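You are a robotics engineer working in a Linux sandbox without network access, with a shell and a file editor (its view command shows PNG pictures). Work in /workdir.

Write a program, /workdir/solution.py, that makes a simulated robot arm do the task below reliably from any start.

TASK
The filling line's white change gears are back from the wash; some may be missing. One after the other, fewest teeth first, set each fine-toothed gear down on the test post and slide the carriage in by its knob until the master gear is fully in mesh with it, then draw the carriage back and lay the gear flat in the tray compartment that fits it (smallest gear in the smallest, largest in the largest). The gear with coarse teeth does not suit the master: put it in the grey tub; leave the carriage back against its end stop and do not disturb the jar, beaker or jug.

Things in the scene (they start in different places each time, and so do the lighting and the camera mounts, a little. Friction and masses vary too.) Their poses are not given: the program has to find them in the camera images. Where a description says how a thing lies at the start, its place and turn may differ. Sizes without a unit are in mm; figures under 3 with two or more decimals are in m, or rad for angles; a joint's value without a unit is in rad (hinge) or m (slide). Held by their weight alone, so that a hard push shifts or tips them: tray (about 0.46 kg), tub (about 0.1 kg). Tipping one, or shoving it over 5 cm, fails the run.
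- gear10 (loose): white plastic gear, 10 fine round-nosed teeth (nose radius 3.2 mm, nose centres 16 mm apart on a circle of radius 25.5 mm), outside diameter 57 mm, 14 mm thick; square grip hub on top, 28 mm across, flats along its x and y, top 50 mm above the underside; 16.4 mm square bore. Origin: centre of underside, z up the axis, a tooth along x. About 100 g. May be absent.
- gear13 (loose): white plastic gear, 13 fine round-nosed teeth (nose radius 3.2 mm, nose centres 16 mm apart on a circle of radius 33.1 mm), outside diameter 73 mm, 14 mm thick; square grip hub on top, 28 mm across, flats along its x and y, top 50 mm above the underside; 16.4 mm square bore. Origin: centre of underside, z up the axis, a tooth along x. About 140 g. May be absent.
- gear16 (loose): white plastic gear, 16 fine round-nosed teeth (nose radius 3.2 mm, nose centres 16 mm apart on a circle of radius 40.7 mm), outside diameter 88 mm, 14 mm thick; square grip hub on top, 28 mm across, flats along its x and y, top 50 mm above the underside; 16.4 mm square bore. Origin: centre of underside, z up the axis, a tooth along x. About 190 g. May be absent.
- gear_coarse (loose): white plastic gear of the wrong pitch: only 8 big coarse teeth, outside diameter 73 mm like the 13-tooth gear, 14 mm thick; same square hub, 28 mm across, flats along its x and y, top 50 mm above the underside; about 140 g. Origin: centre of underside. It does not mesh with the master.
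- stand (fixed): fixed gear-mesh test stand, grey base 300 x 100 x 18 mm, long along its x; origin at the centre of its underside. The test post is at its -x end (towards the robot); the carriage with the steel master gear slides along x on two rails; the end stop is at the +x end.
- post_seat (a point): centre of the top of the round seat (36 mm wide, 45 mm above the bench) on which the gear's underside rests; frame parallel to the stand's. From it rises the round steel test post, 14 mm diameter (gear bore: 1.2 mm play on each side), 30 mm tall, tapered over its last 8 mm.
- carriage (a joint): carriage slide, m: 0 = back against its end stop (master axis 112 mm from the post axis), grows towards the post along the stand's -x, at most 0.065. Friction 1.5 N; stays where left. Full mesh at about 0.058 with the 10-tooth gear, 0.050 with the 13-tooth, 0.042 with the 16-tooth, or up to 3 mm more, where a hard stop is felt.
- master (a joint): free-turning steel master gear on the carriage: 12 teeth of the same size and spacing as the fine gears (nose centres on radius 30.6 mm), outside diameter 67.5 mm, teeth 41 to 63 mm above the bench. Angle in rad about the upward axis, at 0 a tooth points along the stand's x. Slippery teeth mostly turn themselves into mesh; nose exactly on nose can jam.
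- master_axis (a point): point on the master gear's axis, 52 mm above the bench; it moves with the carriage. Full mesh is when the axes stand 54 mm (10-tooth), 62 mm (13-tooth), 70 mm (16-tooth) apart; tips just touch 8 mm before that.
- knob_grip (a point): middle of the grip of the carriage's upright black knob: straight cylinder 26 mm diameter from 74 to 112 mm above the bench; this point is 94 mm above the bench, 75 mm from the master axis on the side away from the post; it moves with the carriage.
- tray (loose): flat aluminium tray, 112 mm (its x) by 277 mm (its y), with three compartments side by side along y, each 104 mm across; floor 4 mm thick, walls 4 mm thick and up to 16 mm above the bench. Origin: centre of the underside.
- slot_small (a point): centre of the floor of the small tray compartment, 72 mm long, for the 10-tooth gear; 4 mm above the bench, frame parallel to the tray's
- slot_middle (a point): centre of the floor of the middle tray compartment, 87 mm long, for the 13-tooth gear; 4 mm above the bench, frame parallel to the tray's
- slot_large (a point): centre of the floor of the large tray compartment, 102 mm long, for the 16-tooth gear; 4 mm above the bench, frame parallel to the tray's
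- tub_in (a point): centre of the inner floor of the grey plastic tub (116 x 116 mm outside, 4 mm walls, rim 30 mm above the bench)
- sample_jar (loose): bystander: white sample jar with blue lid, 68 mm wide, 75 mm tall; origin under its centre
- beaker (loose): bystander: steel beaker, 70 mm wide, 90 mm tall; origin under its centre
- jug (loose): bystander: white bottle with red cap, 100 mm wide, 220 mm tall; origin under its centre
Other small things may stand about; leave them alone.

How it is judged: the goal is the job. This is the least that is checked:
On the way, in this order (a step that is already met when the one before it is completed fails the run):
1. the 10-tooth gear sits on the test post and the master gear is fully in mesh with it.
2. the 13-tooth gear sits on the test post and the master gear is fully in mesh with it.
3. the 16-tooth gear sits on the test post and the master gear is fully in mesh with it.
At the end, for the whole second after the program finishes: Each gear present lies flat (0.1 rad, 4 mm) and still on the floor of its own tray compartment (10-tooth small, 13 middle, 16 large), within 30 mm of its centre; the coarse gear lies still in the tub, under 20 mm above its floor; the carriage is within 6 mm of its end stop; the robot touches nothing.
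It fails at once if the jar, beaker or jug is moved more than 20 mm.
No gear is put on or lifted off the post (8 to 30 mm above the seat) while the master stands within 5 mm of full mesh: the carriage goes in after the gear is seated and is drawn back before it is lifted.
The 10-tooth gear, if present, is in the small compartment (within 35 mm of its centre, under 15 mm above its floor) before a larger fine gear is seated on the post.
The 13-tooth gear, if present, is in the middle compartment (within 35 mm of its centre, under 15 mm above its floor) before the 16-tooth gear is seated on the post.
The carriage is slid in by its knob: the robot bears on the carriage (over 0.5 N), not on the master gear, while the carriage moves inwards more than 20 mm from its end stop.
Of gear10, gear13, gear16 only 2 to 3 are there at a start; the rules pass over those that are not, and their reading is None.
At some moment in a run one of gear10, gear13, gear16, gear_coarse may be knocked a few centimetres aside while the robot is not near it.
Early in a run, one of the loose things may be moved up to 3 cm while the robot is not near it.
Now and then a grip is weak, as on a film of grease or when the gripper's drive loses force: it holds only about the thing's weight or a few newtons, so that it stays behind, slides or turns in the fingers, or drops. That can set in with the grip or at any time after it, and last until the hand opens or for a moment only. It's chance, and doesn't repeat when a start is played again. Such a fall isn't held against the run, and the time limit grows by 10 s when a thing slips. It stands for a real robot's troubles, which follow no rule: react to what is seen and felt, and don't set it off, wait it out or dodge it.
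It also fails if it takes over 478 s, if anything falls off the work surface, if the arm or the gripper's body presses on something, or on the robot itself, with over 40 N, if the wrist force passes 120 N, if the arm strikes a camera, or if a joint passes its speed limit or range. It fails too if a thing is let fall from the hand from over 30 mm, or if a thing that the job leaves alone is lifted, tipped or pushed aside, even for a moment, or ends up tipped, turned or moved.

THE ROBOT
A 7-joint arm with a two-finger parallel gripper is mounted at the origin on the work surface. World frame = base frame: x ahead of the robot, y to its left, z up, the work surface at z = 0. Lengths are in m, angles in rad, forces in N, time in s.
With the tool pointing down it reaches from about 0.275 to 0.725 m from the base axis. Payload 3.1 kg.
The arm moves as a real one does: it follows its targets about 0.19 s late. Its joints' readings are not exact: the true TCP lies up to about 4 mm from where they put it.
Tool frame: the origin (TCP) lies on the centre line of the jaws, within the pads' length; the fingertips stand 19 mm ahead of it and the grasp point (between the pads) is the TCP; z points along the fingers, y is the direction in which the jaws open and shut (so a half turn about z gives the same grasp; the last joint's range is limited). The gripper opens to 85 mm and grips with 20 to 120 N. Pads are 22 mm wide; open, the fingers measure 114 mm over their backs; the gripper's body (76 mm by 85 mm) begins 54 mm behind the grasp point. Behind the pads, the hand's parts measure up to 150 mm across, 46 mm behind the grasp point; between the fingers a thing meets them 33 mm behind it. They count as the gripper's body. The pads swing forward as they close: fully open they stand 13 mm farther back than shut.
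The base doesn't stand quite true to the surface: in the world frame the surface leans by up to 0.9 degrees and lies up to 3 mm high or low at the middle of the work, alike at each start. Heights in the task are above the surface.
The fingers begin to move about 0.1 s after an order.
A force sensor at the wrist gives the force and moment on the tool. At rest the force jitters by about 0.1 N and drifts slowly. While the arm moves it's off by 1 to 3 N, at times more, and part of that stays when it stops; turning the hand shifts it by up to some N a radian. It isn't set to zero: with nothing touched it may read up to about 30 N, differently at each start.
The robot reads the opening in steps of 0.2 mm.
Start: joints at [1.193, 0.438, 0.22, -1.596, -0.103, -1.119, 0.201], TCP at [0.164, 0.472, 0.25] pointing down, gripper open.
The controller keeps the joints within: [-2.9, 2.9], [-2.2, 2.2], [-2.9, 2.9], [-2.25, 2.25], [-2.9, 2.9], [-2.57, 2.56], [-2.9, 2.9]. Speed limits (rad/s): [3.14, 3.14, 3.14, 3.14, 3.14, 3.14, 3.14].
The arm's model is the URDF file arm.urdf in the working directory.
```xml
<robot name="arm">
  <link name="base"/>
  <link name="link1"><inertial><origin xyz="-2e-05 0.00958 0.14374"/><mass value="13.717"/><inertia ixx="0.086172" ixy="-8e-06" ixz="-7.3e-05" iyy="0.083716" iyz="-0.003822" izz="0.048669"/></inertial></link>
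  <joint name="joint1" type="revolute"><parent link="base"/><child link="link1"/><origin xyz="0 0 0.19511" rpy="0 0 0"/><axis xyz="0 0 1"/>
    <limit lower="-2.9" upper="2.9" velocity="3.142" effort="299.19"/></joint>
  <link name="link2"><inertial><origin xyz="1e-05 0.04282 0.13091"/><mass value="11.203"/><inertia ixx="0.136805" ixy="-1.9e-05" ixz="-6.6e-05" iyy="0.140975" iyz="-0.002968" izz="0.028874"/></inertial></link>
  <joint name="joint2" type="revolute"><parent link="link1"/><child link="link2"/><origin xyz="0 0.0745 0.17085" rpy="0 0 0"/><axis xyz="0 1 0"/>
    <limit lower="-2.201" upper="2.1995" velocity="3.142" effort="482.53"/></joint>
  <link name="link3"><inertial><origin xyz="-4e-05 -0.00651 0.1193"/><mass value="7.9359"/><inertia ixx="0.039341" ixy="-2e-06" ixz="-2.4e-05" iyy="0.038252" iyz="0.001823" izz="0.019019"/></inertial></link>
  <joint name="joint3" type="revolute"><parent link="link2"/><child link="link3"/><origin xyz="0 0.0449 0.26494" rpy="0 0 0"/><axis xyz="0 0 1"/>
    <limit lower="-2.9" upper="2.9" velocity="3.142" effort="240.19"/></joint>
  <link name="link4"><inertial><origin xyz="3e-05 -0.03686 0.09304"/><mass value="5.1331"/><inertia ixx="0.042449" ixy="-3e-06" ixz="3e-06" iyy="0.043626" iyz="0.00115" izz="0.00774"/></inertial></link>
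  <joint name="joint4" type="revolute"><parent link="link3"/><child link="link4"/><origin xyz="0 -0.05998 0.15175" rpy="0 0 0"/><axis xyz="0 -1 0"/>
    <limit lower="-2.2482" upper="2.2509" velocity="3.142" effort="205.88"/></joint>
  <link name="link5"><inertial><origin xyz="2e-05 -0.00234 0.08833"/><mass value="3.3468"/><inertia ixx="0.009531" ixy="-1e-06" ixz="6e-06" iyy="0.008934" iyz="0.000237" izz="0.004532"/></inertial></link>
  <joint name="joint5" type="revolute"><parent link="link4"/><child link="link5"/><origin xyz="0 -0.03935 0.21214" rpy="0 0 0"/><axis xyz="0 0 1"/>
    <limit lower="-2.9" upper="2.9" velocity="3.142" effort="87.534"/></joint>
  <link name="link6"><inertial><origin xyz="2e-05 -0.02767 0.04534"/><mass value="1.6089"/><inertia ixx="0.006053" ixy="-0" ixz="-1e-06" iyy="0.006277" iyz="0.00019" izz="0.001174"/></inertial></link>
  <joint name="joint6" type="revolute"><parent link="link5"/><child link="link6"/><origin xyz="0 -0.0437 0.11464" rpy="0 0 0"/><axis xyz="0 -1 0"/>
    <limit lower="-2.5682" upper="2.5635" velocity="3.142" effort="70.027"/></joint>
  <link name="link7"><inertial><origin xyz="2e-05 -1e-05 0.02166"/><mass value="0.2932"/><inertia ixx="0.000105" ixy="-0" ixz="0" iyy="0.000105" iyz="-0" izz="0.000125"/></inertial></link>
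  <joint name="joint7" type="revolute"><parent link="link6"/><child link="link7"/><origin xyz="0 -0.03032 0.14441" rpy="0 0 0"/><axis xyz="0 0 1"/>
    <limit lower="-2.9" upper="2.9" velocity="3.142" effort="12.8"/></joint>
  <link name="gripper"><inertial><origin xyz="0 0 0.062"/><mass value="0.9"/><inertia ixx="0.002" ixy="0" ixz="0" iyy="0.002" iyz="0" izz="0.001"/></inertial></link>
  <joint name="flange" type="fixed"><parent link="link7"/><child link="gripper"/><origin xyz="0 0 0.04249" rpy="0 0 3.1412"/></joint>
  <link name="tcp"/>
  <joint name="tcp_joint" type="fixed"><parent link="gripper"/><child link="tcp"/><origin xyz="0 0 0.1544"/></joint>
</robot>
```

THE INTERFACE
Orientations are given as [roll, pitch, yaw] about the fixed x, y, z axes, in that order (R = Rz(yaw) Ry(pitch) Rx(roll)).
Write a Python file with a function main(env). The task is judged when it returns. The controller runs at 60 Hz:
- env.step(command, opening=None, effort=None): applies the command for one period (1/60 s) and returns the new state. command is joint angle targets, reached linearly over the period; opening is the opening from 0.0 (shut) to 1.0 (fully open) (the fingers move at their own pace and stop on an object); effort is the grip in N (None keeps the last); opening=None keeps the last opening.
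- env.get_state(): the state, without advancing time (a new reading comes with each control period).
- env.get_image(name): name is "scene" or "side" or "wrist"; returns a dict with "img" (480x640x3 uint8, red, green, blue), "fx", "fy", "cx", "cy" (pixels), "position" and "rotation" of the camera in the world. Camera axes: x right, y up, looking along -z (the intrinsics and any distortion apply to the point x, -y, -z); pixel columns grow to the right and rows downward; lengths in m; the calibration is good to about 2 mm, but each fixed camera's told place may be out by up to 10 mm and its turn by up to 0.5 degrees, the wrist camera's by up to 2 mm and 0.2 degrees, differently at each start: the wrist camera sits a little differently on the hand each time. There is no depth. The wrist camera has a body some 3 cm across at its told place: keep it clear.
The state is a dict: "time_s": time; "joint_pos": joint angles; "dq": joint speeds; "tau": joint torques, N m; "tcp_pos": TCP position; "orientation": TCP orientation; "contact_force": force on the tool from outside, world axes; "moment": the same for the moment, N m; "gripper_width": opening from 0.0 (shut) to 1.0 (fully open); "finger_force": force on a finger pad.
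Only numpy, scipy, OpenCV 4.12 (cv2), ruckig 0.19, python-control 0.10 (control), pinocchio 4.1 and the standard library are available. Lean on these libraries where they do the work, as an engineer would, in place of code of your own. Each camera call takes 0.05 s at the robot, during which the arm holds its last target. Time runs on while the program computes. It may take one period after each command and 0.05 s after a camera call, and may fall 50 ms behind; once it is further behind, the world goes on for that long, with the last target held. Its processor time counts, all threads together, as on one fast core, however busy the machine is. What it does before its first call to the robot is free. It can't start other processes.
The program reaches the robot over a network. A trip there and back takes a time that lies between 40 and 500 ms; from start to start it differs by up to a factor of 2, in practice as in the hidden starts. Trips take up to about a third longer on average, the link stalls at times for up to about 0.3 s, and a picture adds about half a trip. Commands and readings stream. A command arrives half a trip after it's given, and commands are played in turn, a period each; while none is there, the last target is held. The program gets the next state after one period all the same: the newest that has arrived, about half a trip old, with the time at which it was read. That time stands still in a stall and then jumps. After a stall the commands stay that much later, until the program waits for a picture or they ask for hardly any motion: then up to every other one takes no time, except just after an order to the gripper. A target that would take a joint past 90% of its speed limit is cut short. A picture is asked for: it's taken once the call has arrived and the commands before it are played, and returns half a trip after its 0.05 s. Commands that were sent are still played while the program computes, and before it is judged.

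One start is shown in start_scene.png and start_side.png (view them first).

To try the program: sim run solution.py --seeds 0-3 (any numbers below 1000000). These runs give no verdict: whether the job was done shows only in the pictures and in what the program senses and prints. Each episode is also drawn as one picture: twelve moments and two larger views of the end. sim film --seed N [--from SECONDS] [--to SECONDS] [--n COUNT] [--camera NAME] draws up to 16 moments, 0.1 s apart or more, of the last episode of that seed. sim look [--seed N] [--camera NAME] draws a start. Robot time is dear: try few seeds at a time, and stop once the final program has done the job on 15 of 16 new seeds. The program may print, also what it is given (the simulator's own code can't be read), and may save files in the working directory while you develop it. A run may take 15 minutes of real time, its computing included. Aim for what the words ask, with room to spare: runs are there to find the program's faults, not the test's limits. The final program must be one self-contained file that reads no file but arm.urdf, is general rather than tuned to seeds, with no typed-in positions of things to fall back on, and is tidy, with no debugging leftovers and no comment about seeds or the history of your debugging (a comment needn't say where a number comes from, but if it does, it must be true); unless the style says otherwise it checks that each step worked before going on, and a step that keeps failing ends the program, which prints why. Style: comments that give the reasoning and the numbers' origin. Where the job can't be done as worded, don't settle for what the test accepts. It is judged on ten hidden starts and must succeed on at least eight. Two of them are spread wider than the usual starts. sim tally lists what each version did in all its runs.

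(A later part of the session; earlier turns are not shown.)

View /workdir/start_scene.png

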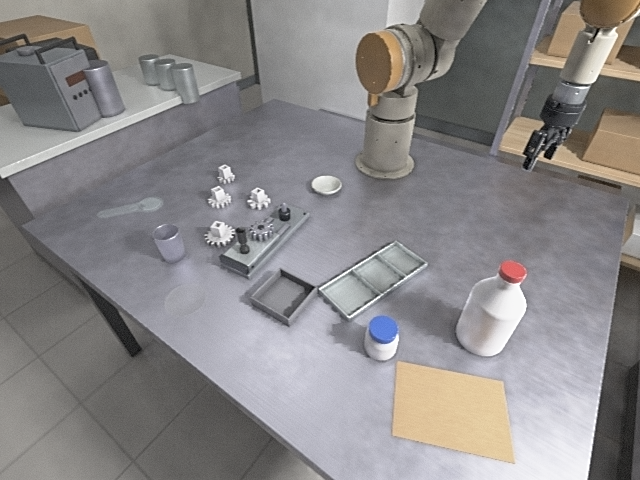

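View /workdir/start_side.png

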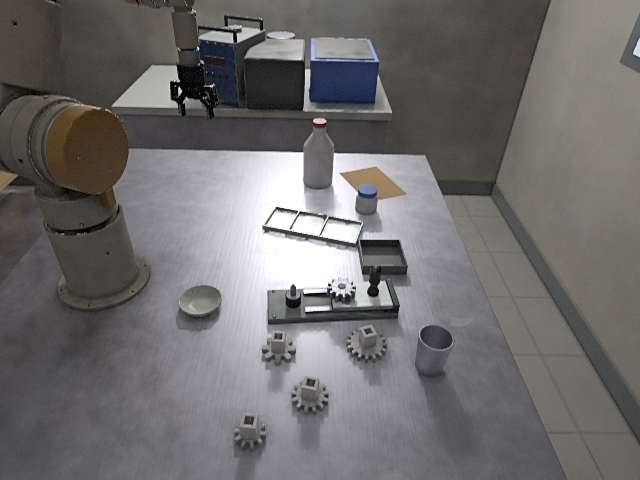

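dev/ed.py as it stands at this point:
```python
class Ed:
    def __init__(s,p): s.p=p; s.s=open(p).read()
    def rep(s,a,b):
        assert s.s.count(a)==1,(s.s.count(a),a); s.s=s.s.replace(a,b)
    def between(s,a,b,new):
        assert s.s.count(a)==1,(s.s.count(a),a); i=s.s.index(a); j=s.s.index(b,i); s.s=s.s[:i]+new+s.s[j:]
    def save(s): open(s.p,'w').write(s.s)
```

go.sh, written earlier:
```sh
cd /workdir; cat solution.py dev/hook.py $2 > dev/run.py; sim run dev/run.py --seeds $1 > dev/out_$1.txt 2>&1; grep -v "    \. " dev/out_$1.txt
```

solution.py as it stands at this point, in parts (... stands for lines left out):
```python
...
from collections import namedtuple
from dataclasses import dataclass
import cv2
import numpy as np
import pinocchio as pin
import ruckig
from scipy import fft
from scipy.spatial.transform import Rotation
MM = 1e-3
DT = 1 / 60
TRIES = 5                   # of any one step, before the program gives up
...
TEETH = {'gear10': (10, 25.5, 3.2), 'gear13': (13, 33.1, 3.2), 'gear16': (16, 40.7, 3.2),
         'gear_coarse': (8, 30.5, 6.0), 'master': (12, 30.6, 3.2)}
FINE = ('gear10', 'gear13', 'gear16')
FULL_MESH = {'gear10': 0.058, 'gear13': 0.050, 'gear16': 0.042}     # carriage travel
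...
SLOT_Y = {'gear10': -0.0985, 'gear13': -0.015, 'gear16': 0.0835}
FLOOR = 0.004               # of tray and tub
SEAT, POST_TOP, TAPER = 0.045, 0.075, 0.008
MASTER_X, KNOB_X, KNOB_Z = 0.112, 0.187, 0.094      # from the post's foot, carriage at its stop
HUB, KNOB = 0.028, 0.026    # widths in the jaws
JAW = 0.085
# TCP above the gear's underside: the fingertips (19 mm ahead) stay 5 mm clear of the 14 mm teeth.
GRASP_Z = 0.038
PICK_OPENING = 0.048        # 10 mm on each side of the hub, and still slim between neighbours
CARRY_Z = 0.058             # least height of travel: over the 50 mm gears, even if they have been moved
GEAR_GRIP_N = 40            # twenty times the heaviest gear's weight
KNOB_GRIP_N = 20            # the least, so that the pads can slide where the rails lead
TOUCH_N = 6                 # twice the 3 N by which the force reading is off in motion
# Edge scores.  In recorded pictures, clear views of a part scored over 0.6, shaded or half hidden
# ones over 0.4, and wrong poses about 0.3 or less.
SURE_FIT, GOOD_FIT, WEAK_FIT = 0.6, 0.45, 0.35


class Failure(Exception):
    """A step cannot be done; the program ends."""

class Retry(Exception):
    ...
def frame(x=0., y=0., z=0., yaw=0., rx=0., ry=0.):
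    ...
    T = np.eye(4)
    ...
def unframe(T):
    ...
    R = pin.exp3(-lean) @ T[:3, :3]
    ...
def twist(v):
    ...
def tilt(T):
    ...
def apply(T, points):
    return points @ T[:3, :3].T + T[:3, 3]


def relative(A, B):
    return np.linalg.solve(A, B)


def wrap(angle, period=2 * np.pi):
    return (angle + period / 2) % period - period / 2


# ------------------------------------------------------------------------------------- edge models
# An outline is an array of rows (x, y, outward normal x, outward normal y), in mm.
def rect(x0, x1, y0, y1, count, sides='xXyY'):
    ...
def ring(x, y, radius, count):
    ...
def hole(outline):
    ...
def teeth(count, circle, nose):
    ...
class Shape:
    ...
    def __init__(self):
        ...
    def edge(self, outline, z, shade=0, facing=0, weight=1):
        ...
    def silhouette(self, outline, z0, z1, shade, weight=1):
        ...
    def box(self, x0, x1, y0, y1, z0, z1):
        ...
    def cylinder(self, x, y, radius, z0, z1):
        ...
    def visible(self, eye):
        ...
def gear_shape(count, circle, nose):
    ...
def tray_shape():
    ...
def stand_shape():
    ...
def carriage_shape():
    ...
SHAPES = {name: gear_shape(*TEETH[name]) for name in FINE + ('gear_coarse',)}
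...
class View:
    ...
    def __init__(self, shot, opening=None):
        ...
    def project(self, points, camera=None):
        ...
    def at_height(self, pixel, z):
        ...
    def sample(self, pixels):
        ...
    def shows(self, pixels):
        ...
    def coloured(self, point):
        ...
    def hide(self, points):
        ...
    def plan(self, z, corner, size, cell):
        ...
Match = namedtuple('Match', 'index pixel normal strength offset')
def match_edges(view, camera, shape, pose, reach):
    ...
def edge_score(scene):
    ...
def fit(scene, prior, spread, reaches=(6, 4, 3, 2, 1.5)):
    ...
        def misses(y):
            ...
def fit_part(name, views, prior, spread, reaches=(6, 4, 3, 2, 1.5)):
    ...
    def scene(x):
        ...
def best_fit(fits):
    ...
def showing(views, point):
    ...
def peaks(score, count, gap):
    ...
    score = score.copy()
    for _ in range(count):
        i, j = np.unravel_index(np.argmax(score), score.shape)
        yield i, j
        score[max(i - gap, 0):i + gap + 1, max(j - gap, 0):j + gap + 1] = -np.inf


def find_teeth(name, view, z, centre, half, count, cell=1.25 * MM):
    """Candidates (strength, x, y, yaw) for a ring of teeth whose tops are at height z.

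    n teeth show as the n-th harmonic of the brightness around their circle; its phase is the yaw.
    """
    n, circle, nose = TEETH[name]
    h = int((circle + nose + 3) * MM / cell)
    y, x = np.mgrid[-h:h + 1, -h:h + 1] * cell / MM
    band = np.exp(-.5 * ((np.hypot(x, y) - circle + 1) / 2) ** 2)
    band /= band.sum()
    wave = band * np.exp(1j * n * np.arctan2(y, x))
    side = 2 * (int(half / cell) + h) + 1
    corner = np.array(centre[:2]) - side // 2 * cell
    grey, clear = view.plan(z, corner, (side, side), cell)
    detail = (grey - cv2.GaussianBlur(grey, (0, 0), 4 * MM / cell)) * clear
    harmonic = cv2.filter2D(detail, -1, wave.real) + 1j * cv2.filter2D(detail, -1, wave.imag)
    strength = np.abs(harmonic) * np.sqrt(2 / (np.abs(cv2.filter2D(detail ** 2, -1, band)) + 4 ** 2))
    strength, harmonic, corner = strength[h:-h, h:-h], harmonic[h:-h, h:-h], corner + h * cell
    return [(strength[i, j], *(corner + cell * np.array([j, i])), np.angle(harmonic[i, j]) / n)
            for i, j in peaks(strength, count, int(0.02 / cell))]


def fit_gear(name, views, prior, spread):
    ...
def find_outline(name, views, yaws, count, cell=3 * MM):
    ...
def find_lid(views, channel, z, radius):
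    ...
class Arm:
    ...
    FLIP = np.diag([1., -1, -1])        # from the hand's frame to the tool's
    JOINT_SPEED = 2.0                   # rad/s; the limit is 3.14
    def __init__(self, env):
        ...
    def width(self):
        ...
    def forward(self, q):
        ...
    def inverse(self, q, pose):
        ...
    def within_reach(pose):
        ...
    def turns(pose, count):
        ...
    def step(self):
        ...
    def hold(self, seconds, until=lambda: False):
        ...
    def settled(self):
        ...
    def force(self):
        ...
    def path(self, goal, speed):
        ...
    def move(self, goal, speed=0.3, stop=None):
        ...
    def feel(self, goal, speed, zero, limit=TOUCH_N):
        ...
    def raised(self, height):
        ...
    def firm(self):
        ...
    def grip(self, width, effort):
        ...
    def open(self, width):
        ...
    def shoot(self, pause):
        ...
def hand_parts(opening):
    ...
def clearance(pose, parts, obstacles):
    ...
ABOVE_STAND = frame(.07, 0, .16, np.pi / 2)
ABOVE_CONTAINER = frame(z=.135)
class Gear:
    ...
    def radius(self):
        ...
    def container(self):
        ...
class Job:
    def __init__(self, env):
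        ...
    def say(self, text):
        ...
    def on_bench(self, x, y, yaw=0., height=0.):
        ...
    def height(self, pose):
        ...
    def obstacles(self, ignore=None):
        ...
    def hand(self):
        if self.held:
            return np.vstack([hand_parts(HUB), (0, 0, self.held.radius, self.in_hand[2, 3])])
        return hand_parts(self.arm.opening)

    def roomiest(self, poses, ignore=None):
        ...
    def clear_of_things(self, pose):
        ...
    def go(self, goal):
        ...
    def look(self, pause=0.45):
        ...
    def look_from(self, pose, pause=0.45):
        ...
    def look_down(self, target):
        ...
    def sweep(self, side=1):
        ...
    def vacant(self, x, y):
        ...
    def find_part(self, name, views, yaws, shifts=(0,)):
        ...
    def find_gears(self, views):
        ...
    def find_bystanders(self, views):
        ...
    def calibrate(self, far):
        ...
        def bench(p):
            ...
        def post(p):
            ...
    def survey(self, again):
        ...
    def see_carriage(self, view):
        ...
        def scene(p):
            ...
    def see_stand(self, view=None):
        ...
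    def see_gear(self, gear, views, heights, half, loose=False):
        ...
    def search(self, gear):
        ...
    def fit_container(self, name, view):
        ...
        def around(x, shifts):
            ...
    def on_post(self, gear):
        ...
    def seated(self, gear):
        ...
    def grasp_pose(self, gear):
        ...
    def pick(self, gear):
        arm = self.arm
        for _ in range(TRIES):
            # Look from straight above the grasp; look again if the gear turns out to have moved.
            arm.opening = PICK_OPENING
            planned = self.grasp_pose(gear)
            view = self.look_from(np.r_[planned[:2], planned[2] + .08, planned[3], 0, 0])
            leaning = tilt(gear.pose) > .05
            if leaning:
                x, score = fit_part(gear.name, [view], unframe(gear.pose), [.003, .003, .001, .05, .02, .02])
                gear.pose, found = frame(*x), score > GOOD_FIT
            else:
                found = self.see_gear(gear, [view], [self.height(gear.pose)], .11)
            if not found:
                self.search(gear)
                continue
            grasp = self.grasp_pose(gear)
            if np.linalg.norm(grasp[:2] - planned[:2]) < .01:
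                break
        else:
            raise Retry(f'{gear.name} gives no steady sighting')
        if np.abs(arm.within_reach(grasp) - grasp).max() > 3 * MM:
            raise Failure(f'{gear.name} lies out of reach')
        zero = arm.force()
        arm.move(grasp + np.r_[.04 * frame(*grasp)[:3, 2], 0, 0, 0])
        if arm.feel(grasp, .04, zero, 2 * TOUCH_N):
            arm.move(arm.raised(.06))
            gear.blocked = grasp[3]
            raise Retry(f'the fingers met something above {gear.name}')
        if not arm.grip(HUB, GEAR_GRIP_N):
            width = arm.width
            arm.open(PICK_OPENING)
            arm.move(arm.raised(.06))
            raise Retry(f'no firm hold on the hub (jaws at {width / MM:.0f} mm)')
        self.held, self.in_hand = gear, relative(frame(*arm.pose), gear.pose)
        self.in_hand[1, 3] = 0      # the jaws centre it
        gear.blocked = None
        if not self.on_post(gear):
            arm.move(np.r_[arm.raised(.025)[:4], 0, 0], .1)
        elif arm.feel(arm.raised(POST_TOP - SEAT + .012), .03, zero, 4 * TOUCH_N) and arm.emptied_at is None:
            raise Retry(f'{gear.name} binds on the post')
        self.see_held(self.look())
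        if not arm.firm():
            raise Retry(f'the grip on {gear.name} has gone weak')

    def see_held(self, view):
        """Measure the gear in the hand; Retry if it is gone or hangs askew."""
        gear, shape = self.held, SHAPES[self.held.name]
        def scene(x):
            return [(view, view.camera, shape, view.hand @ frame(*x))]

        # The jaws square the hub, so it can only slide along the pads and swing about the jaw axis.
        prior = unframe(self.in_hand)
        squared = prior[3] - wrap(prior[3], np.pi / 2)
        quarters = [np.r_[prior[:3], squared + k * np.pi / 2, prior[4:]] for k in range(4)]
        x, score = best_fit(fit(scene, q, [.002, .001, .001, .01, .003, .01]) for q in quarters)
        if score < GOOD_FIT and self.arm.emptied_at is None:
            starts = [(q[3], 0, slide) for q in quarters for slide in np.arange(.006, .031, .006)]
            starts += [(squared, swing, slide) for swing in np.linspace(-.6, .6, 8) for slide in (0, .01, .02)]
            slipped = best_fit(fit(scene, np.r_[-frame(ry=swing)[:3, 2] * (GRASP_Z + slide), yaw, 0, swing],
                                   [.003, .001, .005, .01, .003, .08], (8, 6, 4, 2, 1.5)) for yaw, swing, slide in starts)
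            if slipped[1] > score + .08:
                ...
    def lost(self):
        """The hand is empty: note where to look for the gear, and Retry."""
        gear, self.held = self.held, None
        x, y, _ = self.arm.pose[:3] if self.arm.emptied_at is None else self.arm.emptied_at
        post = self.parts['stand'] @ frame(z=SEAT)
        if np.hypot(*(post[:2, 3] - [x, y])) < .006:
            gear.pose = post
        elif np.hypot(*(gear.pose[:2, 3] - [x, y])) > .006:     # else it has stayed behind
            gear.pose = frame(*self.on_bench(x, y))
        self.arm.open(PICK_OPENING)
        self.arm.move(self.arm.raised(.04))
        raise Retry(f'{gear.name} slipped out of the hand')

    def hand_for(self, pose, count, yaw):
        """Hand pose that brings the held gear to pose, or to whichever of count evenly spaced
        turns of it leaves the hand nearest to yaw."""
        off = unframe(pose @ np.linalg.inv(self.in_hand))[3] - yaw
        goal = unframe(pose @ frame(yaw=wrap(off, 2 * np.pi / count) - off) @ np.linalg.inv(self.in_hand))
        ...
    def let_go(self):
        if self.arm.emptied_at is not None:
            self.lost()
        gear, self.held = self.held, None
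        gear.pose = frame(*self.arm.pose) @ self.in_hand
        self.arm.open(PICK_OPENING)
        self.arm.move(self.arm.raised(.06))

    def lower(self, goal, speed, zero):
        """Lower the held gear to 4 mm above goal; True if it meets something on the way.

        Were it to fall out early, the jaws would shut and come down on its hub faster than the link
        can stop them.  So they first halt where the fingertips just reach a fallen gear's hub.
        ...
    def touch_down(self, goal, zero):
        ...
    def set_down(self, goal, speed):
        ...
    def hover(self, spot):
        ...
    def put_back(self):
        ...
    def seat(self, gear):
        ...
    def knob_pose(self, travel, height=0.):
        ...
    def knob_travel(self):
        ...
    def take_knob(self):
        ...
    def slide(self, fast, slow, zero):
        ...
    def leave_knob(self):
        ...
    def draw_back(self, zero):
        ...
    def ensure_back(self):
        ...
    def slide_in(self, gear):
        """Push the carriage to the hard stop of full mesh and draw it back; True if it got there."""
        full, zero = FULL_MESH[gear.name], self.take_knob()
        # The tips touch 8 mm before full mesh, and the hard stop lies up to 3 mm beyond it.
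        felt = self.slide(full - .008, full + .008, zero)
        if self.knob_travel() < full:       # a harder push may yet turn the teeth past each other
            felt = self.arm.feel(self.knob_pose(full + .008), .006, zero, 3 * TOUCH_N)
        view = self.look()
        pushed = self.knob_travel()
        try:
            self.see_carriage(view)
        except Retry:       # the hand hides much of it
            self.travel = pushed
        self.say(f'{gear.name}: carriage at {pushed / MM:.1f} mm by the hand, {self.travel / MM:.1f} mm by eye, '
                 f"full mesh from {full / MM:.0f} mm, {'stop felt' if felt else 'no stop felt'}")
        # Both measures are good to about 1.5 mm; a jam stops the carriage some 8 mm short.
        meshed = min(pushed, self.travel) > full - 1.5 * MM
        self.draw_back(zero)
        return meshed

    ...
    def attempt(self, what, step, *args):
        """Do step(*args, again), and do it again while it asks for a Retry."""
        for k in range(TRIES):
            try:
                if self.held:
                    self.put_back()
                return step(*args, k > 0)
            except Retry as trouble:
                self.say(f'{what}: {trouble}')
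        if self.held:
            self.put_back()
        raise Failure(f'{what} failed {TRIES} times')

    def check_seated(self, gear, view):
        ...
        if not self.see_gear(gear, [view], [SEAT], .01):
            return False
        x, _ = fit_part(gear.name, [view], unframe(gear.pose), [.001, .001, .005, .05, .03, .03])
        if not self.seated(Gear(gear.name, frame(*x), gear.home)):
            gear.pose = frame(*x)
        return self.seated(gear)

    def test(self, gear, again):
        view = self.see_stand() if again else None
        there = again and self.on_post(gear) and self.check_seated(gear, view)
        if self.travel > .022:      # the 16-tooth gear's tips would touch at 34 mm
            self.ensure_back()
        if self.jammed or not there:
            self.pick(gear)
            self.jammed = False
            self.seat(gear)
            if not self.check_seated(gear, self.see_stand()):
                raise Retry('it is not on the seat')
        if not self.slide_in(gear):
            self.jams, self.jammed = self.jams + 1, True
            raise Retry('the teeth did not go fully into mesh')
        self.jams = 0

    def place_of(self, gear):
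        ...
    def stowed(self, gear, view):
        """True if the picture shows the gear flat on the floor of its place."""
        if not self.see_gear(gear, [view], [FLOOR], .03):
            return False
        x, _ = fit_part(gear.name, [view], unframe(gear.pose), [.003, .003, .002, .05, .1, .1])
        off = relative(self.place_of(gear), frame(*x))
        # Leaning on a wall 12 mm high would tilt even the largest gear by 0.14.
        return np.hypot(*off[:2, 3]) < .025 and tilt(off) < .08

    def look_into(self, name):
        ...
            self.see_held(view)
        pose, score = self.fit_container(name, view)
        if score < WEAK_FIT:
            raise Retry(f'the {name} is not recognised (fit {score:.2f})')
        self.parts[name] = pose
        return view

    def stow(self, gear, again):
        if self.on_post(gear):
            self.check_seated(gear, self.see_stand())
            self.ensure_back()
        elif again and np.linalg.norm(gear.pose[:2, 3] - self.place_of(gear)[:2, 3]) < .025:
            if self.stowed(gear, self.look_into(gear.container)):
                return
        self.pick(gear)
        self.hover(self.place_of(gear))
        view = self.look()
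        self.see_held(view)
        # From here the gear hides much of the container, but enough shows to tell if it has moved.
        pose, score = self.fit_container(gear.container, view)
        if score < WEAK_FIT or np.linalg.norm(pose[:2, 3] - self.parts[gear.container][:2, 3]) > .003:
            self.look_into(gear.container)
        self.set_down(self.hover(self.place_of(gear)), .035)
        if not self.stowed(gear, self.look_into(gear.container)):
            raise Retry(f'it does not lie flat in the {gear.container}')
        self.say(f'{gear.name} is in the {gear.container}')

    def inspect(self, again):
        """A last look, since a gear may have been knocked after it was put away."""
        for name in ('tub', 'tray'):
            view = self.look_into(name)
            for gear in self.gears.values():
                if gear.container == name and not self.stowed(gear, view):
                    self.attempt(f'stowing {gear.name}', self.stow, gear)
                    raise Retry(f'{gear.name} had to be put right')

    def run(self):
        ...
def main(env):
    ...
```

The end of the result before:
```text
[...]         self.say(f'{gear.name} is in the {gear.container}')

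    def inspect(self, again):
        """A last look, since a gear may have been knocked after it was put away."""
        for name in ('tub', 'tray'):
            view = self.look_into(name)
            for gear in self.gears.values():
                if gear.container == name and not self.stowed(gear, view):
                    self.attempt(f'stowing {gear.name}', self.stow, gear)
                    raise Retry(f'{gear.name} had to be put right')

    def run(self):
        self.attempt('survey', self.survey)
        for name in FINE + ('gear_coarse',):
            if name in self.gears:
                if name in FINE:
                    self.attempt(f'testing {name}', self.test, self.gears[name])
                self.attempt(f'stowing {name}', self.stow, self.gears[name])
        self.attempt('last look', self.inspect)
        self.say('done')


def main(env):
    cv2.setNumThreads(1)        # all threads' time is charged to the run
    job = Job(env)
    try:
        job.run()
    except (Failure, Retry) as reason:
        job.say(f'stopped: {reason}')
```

```bash
cd /workdir; python - <<'E'
import sys; sys.path.insert(0,'dev')
from ed import *
e=Ed('solution.py')
e.rep("""            raise Retry(f'the grip on {gear.name} has gone weak')
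""","""            raise Retry(f'the grip on {gear.name} has gone weak')
        sag = -GRASP_Z - self.in_hand[2, 3]
        if sag > 2 * MM:        # it has slid a little: make sure that it is off the post
            arm.move(arm.raised(sag))
""")
e.rep("a jam stops the carriage some 8 mm short","a jam stops the carriage 5 to 8 mm short")
e.rep("""                if self.held:
                    self.put_back()
                return""","""                if self.held:
                    self.put_back()
                elif self.arm.opening == 0:
                    self.leave_knob()
                return""")
e.rep("""clear views of a part scored over 0.6, shaded or half hidden
# ones over 0.4, and wrong poses about 0.3 or less.""","""clear views of a part mostly scored 0.6 to 0.8, shaded or
# half hidden ones 0.4 to 0.6, and wrong poses 0.3 or less.""")
e.rep("def wrap(angle","def in_mm(point):\n    return f'{np.round(point / MM).astype(int).tolist()} mm'\n\n\ndef wrap(angle")
import re
e.s=re.sub(r"\{np\.round\(([^{}]*?), [34]\)\}",r"{in_mm(\1)}",e.s)
e.save()
E
awk 'length>118{print FILENAME":"NR": "length}' solution.py; sed -n '/def vacant/,/def see_held/p' solution.py
```

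```text
solution.py:835: 125
solution.py:869: 121
solution.py:915: 119
solution.py:953: 121
solution.py:954: 128
solution.py:957: 121
solution.py:984: 121
solution.py:1078: 122
    def vacant(self, x, y):
        """False on or just beside a known part: a tray compartment looks much like the tub, say."""
        for name, pose in self.parts.items():
            outline, p = SHAPES[name].points[:, :2], relative(pose, frame(x, y))[:2, 3]
            if np.all((p > outline.min(0) - .025) & (p < outline.max(0) + .025)):
                return False
        return True

    def find_part(self, name, views, yaws, shifts=(0,)):
        """Add the stand, tray or tub to the known parts."""
        fits = []
        for x, y, yaw in find_outline(name, views, yaws, 10):
            if len(fits) < 4 * len(shifts) and self.vacant(x, y):
                near = [v for v in views if np.linalg.norm(v.hand[:2, 3] - [x, y]) < .33] or views
                fits += [fit_part(name, near, self.on_bench(x + d * np.cos(yaw), y + d * np.sin(yaw), yaw),
                                  [.005, .005, .002, .05, 0, 0]) for d in shifts]
        x, score = best_fit(fits or [(None, 0)])
        if score < WEAK_FIT:
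            raise Retry(f'the {name} is not recognised (fit {score:.2f})')
        self.parts[name] = frame(*x)
        self.say(f'{name} at {in_mm(x[:2])}, fit {score:.2f}')

    def find_gears(self, views):
        """{name: pose} of the gears lying on the bench.

        One gear's teeth also answer faintly to another's pattern, so the gear that fits best claims
        its place first, and the others are then looked for among the remaining candidates.
        """
        left = {name: sorted(((*c, k) for k, v in enumerate(views)
                              for c in find_teeth(name, v, .014, v.hand[:3, 3], .36, 8)
                              if self.vacant(*c[1:3])), reverse=True)
                for name in FINE + ('gear_coarse',)}
        poses, fitted = {}, {}
        while any(left.values()):
            for name, candidates in left.items():
                for c in candidates[:6]:
                    if (name, c) not in fitted:     # in its own picture only: gears can move between pictures
                        _, x, y, yaw, k = c
                        fitted[name, c] = fit_gear(name, [views[k]], self.on_bench(x, y, yaw), [.003, .003, .001, .05, 0, 0])
            x, score, name = best_fit((*fitted[name, c], name) for name in left for c in left[name][:6])
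            if score < (GOOD_FIT + SURE_FIT) / 2:
                break
            poses[name] = frame(*x)
            self.say(f'{name} at {in_mm(x[:2])}, fit {score:.2f}')
            left = {other: [c for c in left[other] if np.linalg.norm(x[:2] - c[1:3]) > .045]
                    for other in left if other != name}
        return poses

    def find_bystanders(self, views):
        """Jug and jar by their lids, the beaker by its rim.  Heights have 10 mm added and radii
        20 mm, because the fixed cameras are coarse and a thing may be moved after it is seen."""
        fixed = [View(self.env.get_image(name)) for name in ('scene', 'side')]
        self.bystanders = [(*p, .05 + .02, .22 + .01) for p in find_lid(fixed, 0, .21, .022)]
        self.bystanders += [(*p, .034 + .02, .075 + .01) for p in find_lid(fixed, 2, .07, .03)]
        fits = []
        for x, y, _ in find_outline('beaker', views, [0], 16):
            seen = showing(views, (x, y, .09))
            lid = any(view.coloured((x, y, .09)) for view in seen)      # lids are round too
            if seen and not lid and self.vacant(x, y):
                fits.append(fit_part('beaker', seen, self.on_bench(x, y), [.005, .005, .002, 0, 0, 0]))
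        # Keeping clear of a false beaker costs little, so every fair fit counts.
        enough = min(WEAK_FIT, max((score for _, score in fits), default=0))
        self.bystanders += [(*x[:2], .035 + .02, .09 + .01) for x, score in fits if score >= enough]

    def calibrate(self, far):
        """Fit the camera's mount, the bench and the post.

        With the TCP over the post, only joint 7 turns between three pictures.  They show where the
        post is relative to the true tool axis, with the same joint errors as when a gear goes on.
        A fourth, from straight above, settles its height.  That picture is returned.
        """
        x, y, z, yaw = unframe(self.parts['stand'])[:4]
        near = [self.look_from(np.array([x, y, z + .135, yaw + turn, 0, 0]), 0.7) for turn in (np.pi / 2, 0, -np.pi / 2)]
        near.append(self.look_down(self.parts['stand'] @ ABOVE_STAND))
        rough = best_fit(fit_part('stand', near, self.on_bench(x + d * np.cos(yaw), y + d * np.sin(yaw), yaw),
                                  [.005, .005, .003, .03, 0, 0]) for d in (0, -.008, .008, -.016, .016))[0]
        self.parts['stand'] = frame(*rough)
        names = list(self.parts)
        pairs = [(v, i) for i, name in enumerate(names) for v in showing(far, self.parts[name][:3, 3])]
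        pairs += [(v, names.index('stand')) for v in near]

        def bench(p):
            self.plane = p[6:9]
            poses = [frame(*self.on_bench(*row)) for row in p[9:].reshape(-1, 3)]
            return [(v, v.told @ twist(p[:6]), SHAPES[names[i]], poses[i]) for v, i in pairs]

        prior = np.r_[np.zeros(9), np.concatenate([unframe(self.parts[name])[[0, 1, 3]] for name in names])]
        spread = [.0015] * 3 + [.005] * 3 + [.005, .008, .008] + [.005, .005, .05] * len(names)
        p, _ = fit(bench, prior, spread, (6, 5, 4, 3, 3, 2, 1.5))
        self.plane = p[6:9]
        self.parts = {name: frame(*self.on_bench(*row)) for name, row in zip(names, p[9:].reshape(-1, 3))}

        # The far pictures carry other joint errors, so the near ones alone have the last word.
        def post(p):
            return [(v, v.told @ twist(p[:6]), SHAPES['stand'], frame(*p[6:])) for v in near]

        spread = [.001, .001, .0005] + [.001] * 3 + [.002, .002, .001, .02, .002, .002]
        p, score = fit(post, np.r_[p[:6], unframe(self.parts['stand'])], spread, (3, 2, 1.5, 1.5))
        if score < GOOD_FIT:
            raise Retry(f'the stand is not recognised (fit {score:.2f})')
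        self.mount, self.parts['stand'] = p[:6], frame(*p[6:])
        for view in far + near:
            view.camera = view.told @ twist(self.mount)
        self.say(f'post at {in_mm(p[6:9])}, fit {score:.2f}')
        return near[-1]

    def survey(self, again):
        views = self.sweep()
        # The post end points towards the robot.  The rails repeat along the stand, hence the shifts.
        self.parts, self.gears = {}, {}
        self.find_part('stand', views, np.arange(-1.1, 1.1, .03), (0, -.01, .01))
        self.find_part('tray', views, np.arange(0, 2 * np.pi, .035))
        self.find_part('tub', views, np.arange(0, np.pi / 2, .05))
        self.find_bystanders(views)
        self.see_stand(self.calibrate(views))
        self.find_bystanders(views)     # again, now that the pictures agree with each other
        self.gears = {name: Gear(name, pose, pose) for name, pose in self.find_gears(views).items()}
        if len(self.gears) < 4:     # a gear passed over cannot be made up for: look again, from the other side
            self.gears.update({name: Gear(name, pose, pose) for name, pose in self.find_gears(self.sweep(-1)).items()})
        if 'gear_coarse' not in self.gears or len(self.gears) < 3:
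            raise Retry(f'too few gears seen: {list(self.gears)}')

    def see_carriage(self, view):
        """Measure the carriage's travel, against the stand as seen in the same picture."""
        stand = self.parts['stand']

        def scene(p):
            base = stand @ frame(*p[:2])
            return [(view, view.camera, SHAPES['stand'], base),
                    (view, view.camera, SHAPES['carriage'], base @ frame(MASTER_X - p[2]))]

        start = max(np.arange(0, .066, .001), key=lambda s: edge_score(scene([0, 0, s])[1:]))
        p, _ = fit(scene, [0, 0, start], [.001, .001, .003], (4, 3, 2, 1.5))
        score = edge_score(scene(p)[1:])
        if score < WEAK_FIT:
            raise Retry(f'the carriage is not recognised (fit {score:.2f})')
        self.travel = p[2]

    def see_stand(self, view=None):
        """Measure the carriage and the master's turn, in view or a new picture, which is returned."""
        stand = self.parts['stand']
        view = view or self.look_down(stand @ ABOVE_STAND)
        self.see_carriage(view)
        top = apply(stand, np.array([MASTER_X - self.travel, 0, .063]))
        self.master_yaw = find_teeth('master', view, top[2], top, MM, 1, .6 * MM)[0][3] - unframe(stand)[3]
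        return view

    def see_gear(self, gear, views, heights, half, loose=False):
        """Look for the gear within half of its last place, at these heights; True if it is there.

        loose: it has dropped, so its height and lean are open as well.
        """
        spread = [.003, .003, .01, .05, .15, .15] if loose else [.003, .003, .0005, .05, .002, .002]
        found = []
        for height in heights:
            z = self.on_bench(*gear.pose[:2, 3], height=height)[2]
            found += [(*c, height) for v in views for c in find_teeth(gear.name, v, z + .014, gear.pose[:3, 3], half, 2)]
        starts = [self.on_bench(x, y, yaw, height) for _, x, y, yaw, height in sorted(found, reverse=True)[:10 if loose else 3]]
        # Seen at a slant the hub hides too many teeth for the pattern, so its last place is tried as well.
        last = unframe(gear.pose)
        starts += [self.on_bench(*last[:2], last[3] + k * np.pi / 2 / TEETH[gear.name][0], heights[0]) for k in range(4)]
        x, score = best_fit(fit_gear(gear.name, showing(views, start) or views, start, spread) for start in starts)
        if score < GOOD_FIT:
            return False
        gear.pose = frame(*x)
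        if self.height(gear.pose) < 2 * MM:
            gear.home = gear.pose
        return True

    def search(self, gear):
        """Find a gear that is not where it should be: first nearby, then on the whole bench."""
        self.say(f'searching for {gear.name}')
        self.arm.open(JAW)
        for attempt in range(2):
            x, y = gear.pose[:2, 3]
            views = [self.look_from(self.clear_of_things(np.array([x, y, .2, np.arctan2(y, x) + turn, 0, 0])))
                     for turn in (-1.4, 0, 1.4)]
            if self.see_gear(gear, views, np.arange(0, .07, .015), .15, loose=True):
                self.say(f'{gear.name} at {in_mm(gear.pose[:3, 3])}, leaning {tilt(gear.pose):.2f}')
                return
            if attempt == 0:
                gear.pose = self.find_gears(self.sweep()).get(gear.name, gear.pose)
        raise Failure(f'{gear.name} is nowhere to be seen with its hub up')

    def fit_container(self, name, view):
        """Pose and score of the tray or tub, allowing for its having been moved by 3 cm."""
        def around(x, shifts):
            return best_fit(fit_part(name, [view], x + [dx, dy, 0, 0, 0, 0], [.005, .005, .001, .05, 0, 0], (7, 4, 3, 2))
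                            for dx in shifts for dy in shifts)

        # A fit can settle one wall thickness (4 mm) off, so its neighbours are tried too.
        x, score = around(unframe(self.parts[name]), (0, -.004, .004))
        if score < SURE_FIT:
            moved = around(unframe(self.parts[name]), np.arange(-.03, .031, .01))[0]
            x, score = best_fit([(x, score), around(moved, (0, -.004, .004))])
        return frame(*x), score

    # ---- handling gears

    def on_post(self, gear):
        """True if the gear was last seen around the post, seated or not."""
        x, y, z = relative(self.parts['stand'], gear.pose)[:3, 3]
        return np.hypot(x, y) < .006 and z > SEAT - .006

    def seated(self, gear):
        pose = relative(self.parts['stand'], gear.pose)
        return self.on_post(gear) and abs(pose[2, 3] - SEAT) < .006 and tilt(pose) < .1

    def grasp_pose(self, gear):
        pose = gear.pose
        if self.seated(gear):       # on the post's axis, so that the bore does not bind
            pose = self.parts['stand'] @ frame(0, 0, SEAT, unframe(relative(self.parts['stand'], pose))[3])
        grasps = self.arm.turns(unframe(pose @ frame(z=GRASP_Z)), 4)
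        if gear.blocked is not None:
            grasps = [grasp for grasp in grasps if abs(wrap(grasp[3] - gear.blocked, np.pi)) > .5]
        return self.roomiest(grasps, ignore=gear)

    def pick(self, gear):
        arm = self.arm
        for _ in range(TRIES):
            # Look from straight above the grasp; look again if the gear turns out to have moved.
            arm.opening = PICK_OPENING
            planned = self.grasp_pose(gear)
            view = self.look_from(np.r_[planned[:2], planned[2] + .08, planned[3], 0, 0])
            leaning = tilt(gear.pose) > .05
            if leaning:
                x, score = fit_part(gear.name, [view], unframe(gear.pose), [.003, .003, .001, .05, .02, .02])
                gear.pose, found = frame(*x), score > GOOD_FIT
            else:
                found = self.see_gear(gear, [view], [self.height(gear.pose)], .11)
            if not found:
                self.search(gear)
                continue
            grasp = self.grasp_pose(gear)
            if np.linalg.norm(grasp[:2] - planned[:2]) < .01:
                break
        else:
            raise Retry(f'{gear.name} gives no steady sighting')
        if np.abs(arm.within_reach(grasp) - grasp).max() > 3 * MM:
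            raise Failure(f'{gear.name} lies out of reach')
        zero = arm.force()
        arm.move(grasp + np.r_[.04 * frame(*grasp)[:3, 2], 0, 0, 0])
        if arm.feel(grasp, .04, zero, 2 * TOUCH_N):
            arm.move(arm.raised(.06))
            gear.blocked = grasp[3]
            raise Retry(f'the fingers met something above {gear.name}')
        if not arm.grip(HUB, GEAR_GRIP_N):
            width = arm.width
            arm.open(PICK_OPENING)
            arm.move(arm.raised(.06))
            raise Retry(f'no firm hold on the hub (jaws at {width / MM:.0f} mm)')
        self.held, self.in_hand = gear, relative(frame(*arm.pose), gear.pose)
        self.in_hand[1, 3] = 0      # the jaws centre it
        gear.blocked = None
        if not self.on_post(gear):
            arm.move(np.r_[arm.raised(.025)[:4], 0, 0], .1)
        elif arm.feel(arm.raised(POST_TOP - SEAT + .012), .03, zero, 4 * TOUCH_N) and arm.emptied_at is None:
            raise Retry(f'{gear.name} binds on the post')
        self.see_held(self.look())
        if not arm.firm():
            raise Retry(f'the grip on {gear.name} has gone weak')
        sag = -GRASP_Z - self.in_hand[2, 3]
        if sag > 2 * MM:        # it has slid a little: make sure that it is off the post
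            arm.move(arm.raised(sag))

    def see_held(self, view):
```

```bash
cd /workdir; python - <<'E'
import sys; sys.path.insert(0,'dev')
from ed import *
e=Ed('solution.py')
e.rep("outline.min(0) - .025) & (p < outline.max(0) + .025)","outline.min(0) - .02) & (p < outline.max(0) + .02)")
e.rep("        fixed = [View(self.env.get_image(name)) for name in ('scene', 'side')]\n","        every = views + [View(self.env.get_image(name)) for name in ('scene', 'side')]\n")
e.rep("find_lid(fixed, 0","find_lid(every, 0"); e.rep("find_lid(fixed, 2","find_lid(every, 2")
e.rep("""fit_gear(name, [views[k]], self.on_bench(x, y, yaw), [.003, .003, .001, .05, 0, 0])""","""fit_gear(name, [views[k]], self.on_bench(x, y, yaw),
                                                   [.003, .003, .001, .05, 0, 0])""")
e.rep("yaw + turn, 0, 0]), 0.7) for turn","yaw + turn, 0, 0]), 0.7)\n                for turn")
e.rep("            self.gears.update({name: Gear(name, pose, pose) for name, pose in self.find_gears(self.sweep(-1)).items()})\n","            found.update(self.find_gears(self.sweep(-1)))\n        self.gears = {name: Gear(name, pose, pose) for name, pose in found.items()}\n")
e.rep("        self.gears = {name: Gear(name, pose, pose) for name, pose in self.find_gears(views).items()}\n        if len(self.gears) < 4: ","        found = self.find_gears(views)\n        if len(found) < 4: ")
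e.between("            found += [(*c, height) for v","        x, score = best_fit(fit_gear(gear.name",'''            found += [(*c, height) for v in views for c in find_teeth(gear.name, v, z + .014, last, half, 2)]
        starts = [self.on_bench(*c[1:]) for c in sorted(found, reverse=True)[:10 if loose else 3]]
        # Seen at a slant the hub hides too many teeth for the pattern, so its last place is tried as well.
        tooth = 2 * np.pi / TEETH[gear.name][0]
        starts += [self.on_bench(*last[:2], last[3] + k * tooth / 4, heights[0]) for k in range(4)]
''')
e.rep("        found = []\n        for height in heights:\n            z = self.on_bench(*gear.pose[:2, 3], height","        found, last = [], unframe(gear.pose)\n        for height in heights:\n            z = self.on_bench(*last[:2], height")
e.rep("""        def around(x, shifts):
            return best_fit(fit_part(name, [view], x + [dx, dy, 0, 0, 0, 0], [.005, .005, .001, .05, 0, 0], (7, 4, 3, 2))""","""        def around(x, shifts):
            spread = [.005, .005, .001, .05, 0, 0]
            return best_fit(fit_part(name, [view], x + [dx, dy, 0, 0, 0, 0], spread, (7, 4, 3, 2))""")
e.rep("(8, 6, 4, 2, 1.5)) for yaw, swing","(8, 6, 4, 2, 1.5))\n                               for yaw, swing")
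e.between("        post = self.parts['stand'] @ frame(z=SEAT)\n        if np.hypot","        raise Retry(f'{gear.name} slipped out",'''        self.arm.open(PICK_OPENING)
        self.arm.move(self.arm.raised(.04))
        post = self.parts['stand'] @ frame(z=SEAT)
        if np.hypot(*(post[:2, 3] - [x, y])) < .006:
            gear.pose = post
        elif np.hypot(*(gear.pose[:2, 3] - [x, y])) > .006:     # it has fallen on the way, not just stayed behind
            gear.pose = frame(*self.on_bench(x, y))
            self.search(gear)
''')
e.rep("The hand is empty: note where to look for the gear, and Retry.","The hand is empty: work out where the gear has got to, and Retry.")
e.rep("        off = relative(self.place_of(gear), frame(*x))\n","        gear.pose = frame(*x)\n        off = relative(self.place_of(gear), gear.pose)\n")
e.rep("    def see_gear(self, gear, views, heights, half, loose=False):\n        \"\"\"Look for the gear within half of its last place","    def see_gear(self, gear, views, heights, distance, loose=False):\n        \"\"\"Look for the gear within distance of its last place")
e.rep("last, half, 2)","last, distance, 2)")
e.rep("def find_teeth(name, view, z, centre, half, count,","def find_teeth(name, view, z, centre, distance, count,")
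e.rep("int(half / cell)","int(distance / cell)")
e.rep("        self.say(f'searching for {gear.name}')\n        self.arm.open(JAW)\n","        self.say(f'searching for {gear.name}')\n")
e.rep("""    def survey(self, again):
""",'''    def survey(self, _again):
        """Find the stand, tray, tub, bystanders and gears."""
''')
e.rep("def inspect(self, again)","def inspect(self, _again)")
e.rep("    def test(self, gear, again):\n",'    def test(self, gear, again):\n        """Put the gear on the post, unless a failed try has left it there, and mesh the master with it."""\n')
e.rep("    def stow(self, gear, again):\n",'    def stow(self, gear, again):\n        """Lay the gear in its compartment or the tub; off the post only once the carriage is back."""\n')
e.rep("    def pick(self, gear):\n",'    def pick(self, gear):\n        """Take the gear by its hub, lift it clear, and check that it came along."""\n')
e.save()
E
wc solution.py; python -m pyflakes solution.py 2>&1|head; grep -c "def " solution.py; grep "def " solution.py | sort | uniq -d; time bash dev/go.sh 200-203
```

```text
 1388  8802 68205 solution.py
126
    def __init__(self, env):
seed 200: ran (236.27 s, 8.51 s of it while the program computed)
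  peaks (forces smoothed over 0.04 s; joint_speed as a share of its limit): {'wrist_N': 32.27, 'joint_speed': 0.59}
  printed:
      16.5 s  stand at [487, -35] mm, fit 0.58
      16.5 s  tray at [415, 367] mm, fit 0.64
      16.5 s  tub at [563, 191] mm, fit 0.54
      32.3 s  post at [488, -34, -2] mm, fit 0.65
      32.3 s  gear13 at [483, -411] mm, fit 0.78
      32.3 s  gear10 at [483, -143] mm, fit 0.77
      32.3 s  gear_coarse at [512, -287] mm, fit 0.74
      52.6 s  gear_coarse at [512, -288] mm, fit 0.78
      52.6 s  gear10 at [482, -145] mm, fit 0.77
      52.6 s  gear13 at [482, -413] mm, fit 0.77
      62.9 s  testing gear10: gear10 slipped in the hand
     104.7 s  gear10: carriage at 59.9 mm by the hand, 60.1 mm by eye, full mesh from 58 mm, stop felt
     135.1 s  gear10 is in the tray
     171.9 s  gear13: carriage at 53.3 mm by the hand, 53.8 mm by eye, full mesh from 50 mm, stop felt
     203.9 s  gear13 is in the tray
     230.1 s  gear_coarse is in the tub
     234.2 s  done
    wall 409 img 66 lag 1.05
    log r110250
seed 201: ran (298.82 s, 7.83 s of it while the program computed)
  peaks (forces smoothed over 0.04 s; joint_speed as a share of its limit): {'wrist_N': 45.61, 'joint_speed': 0.6}
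  printed:
      16.6 s  stand at [422, -52] mm, fit 0.65
      16.6 s  tray at [474, 252] mm, fit 0.70
      16.6 s  tub at [656, 121] mm, fit 0.60
      32.6 s  post at [422, -50, -1] mm, fit 0.64
      32.6 s  gear16 at [389, -439] mm, fit 0.78
      32.6 s  gear_coarse at [509, -414] mm, fit 0.76
      32.6 s  gear10 at [328, -282] mm, fit 0.70
      32.6 s  gear13 at [423, -281] mm, fit 0.67
      45.7 s  testing gear10: gear10 slipped in the hand
      86.2 s  gear10: carriage at 60.4 mm by the hand, 60.8 mm by eye, full mesh from 58 mm, stop felt
     101.9 s  stowing gear10: no firm hold on the hub (jaws at 28 mm)
     129.6 s  gear10 is in the tray
     164.5 s  gear13: carriage at 53.4 mm by the hand, 53.8 mm by eye, full mesh from 50 mm, stop felt
     195.8 s  gear13 is in the tray
     232.4 s  gear16: carriage at 45.5 mm by the hand, 46.0 mm by eye, full mesh from 42 mm, stop felt
     265.0 s  gear16 is in the tray
     292.2 s  gear_coarse is in the tub
     296.7 s  done
    wall 518 img 74 lag 0.8916999999999999
    log r113335
seed 202: ran (244.35 s, 8.03 s of it while the program computed)
  peaks (forces smoothed over 0.04 s; joint_speed as a share of its limit): {'wrist_N': 32.25, 'joint_speed': 0.59}
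  printed:
      14.6 s  stand at [503, -19] mm, fit 0.53
      14.6 s  tray at [478, 389] mm, fit 0.59
      14.6 s  tub at [623, 220] mm, fit 0.56
      28.6 s  post at [504, -16, -2] mm, fit 0.67
      28.6 s  gear10 at [632, -224] mm, fit 0.88
      28.6 s  gear16 at [507, -141] mm, fit 0.81
      28.6 s  gear_coarse at [386, -281] mm, fit 0.75
      28.6 s  gear13 at [465, -363] mm, fit 0.72
      61.9 s  gear10: carriage at 60.2 mm by the hand, 59.8 mm by eye, full mesh from 58 mm, stop felt
      89.2 s  gear10 is in the tray
     122.5 s  gear13: carriage at 53.5 mm by the hand, 53.3 mm by eye, full mesh from 50 mm, stop felt
     151.1 s  gear13 is in the tray
     182.9 s  gear16: carriage at 45.5 mm by the hand, 45.3 mm by eye, full mesh from 42 mm, stop felt
     215.6 s  gear16 is in the tray
     238.7 s  gear_coarse is in the tub
     242.5 s  done
    wall 413 img 46 lag 0.8583000000000001
    log r109457
seed 203: ran (206.19 s, 9.31 s of it while the program computed)
  peaks (forces smoothed over 0.04 s; joint_speed as a share of its limit): {'wrist_N': 36.31, 'joint_speed': 0.59}
  printed:
      14.9 s  stand at [417, -93] mm, fit 0.55
      14.9 s  tray at [377, 291] mm, fit 0.70
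      14.9 s  tub at [665, 119] mm, fit 0.47
      29.3 s  post at [417, -91, -3] mm, fit 0.61
      29.3 s  gear13 at [404, -284] mm, fit 0.75
      29.3 s  gear10 at [499, -383] mm, fit 0.74
      29.3 s  gear_coarse at [643, -315] mm, fit 0.71
      47.7 s  gear13 at [403, -287] mm, fit 0.78
      47.7 s  gear10 at [499, -385] mm, fit 0.75
      47.7 s  gear_coarse at [575, -327] mm, fit 0.70
      82.3 s  gear10: carriage at 60.3 mm by the hand, 60.5 mm by eye, full mesh from 58 mm, stop felt
     110.8 s  gear10 is in the tray
     143.5 s  gear13: carriage at 53.1 mm by the hand, 53.6 mm by eye, full mesh from 50 mm, stop felt
     171.8 s  gear13 is in the tray
     199.2 s  gear_coarse is in the tub
     204.2 s  done
    wall 355 img 47 lag 0.8
    log r111414
seed 200 drawn, picture: /workdir/pics/film_27_200.png
seed 201 drawn, picture: /workdir/pics/film_27_201.png
seed 202 drawn, picture: /workdir/pics/film_27_202.png
seed 203 drawn, picture: /workdir/pics/film_27_203.png
4 run

real	8m48.412s
user	0m0.043s
sys	0m0.028s
```

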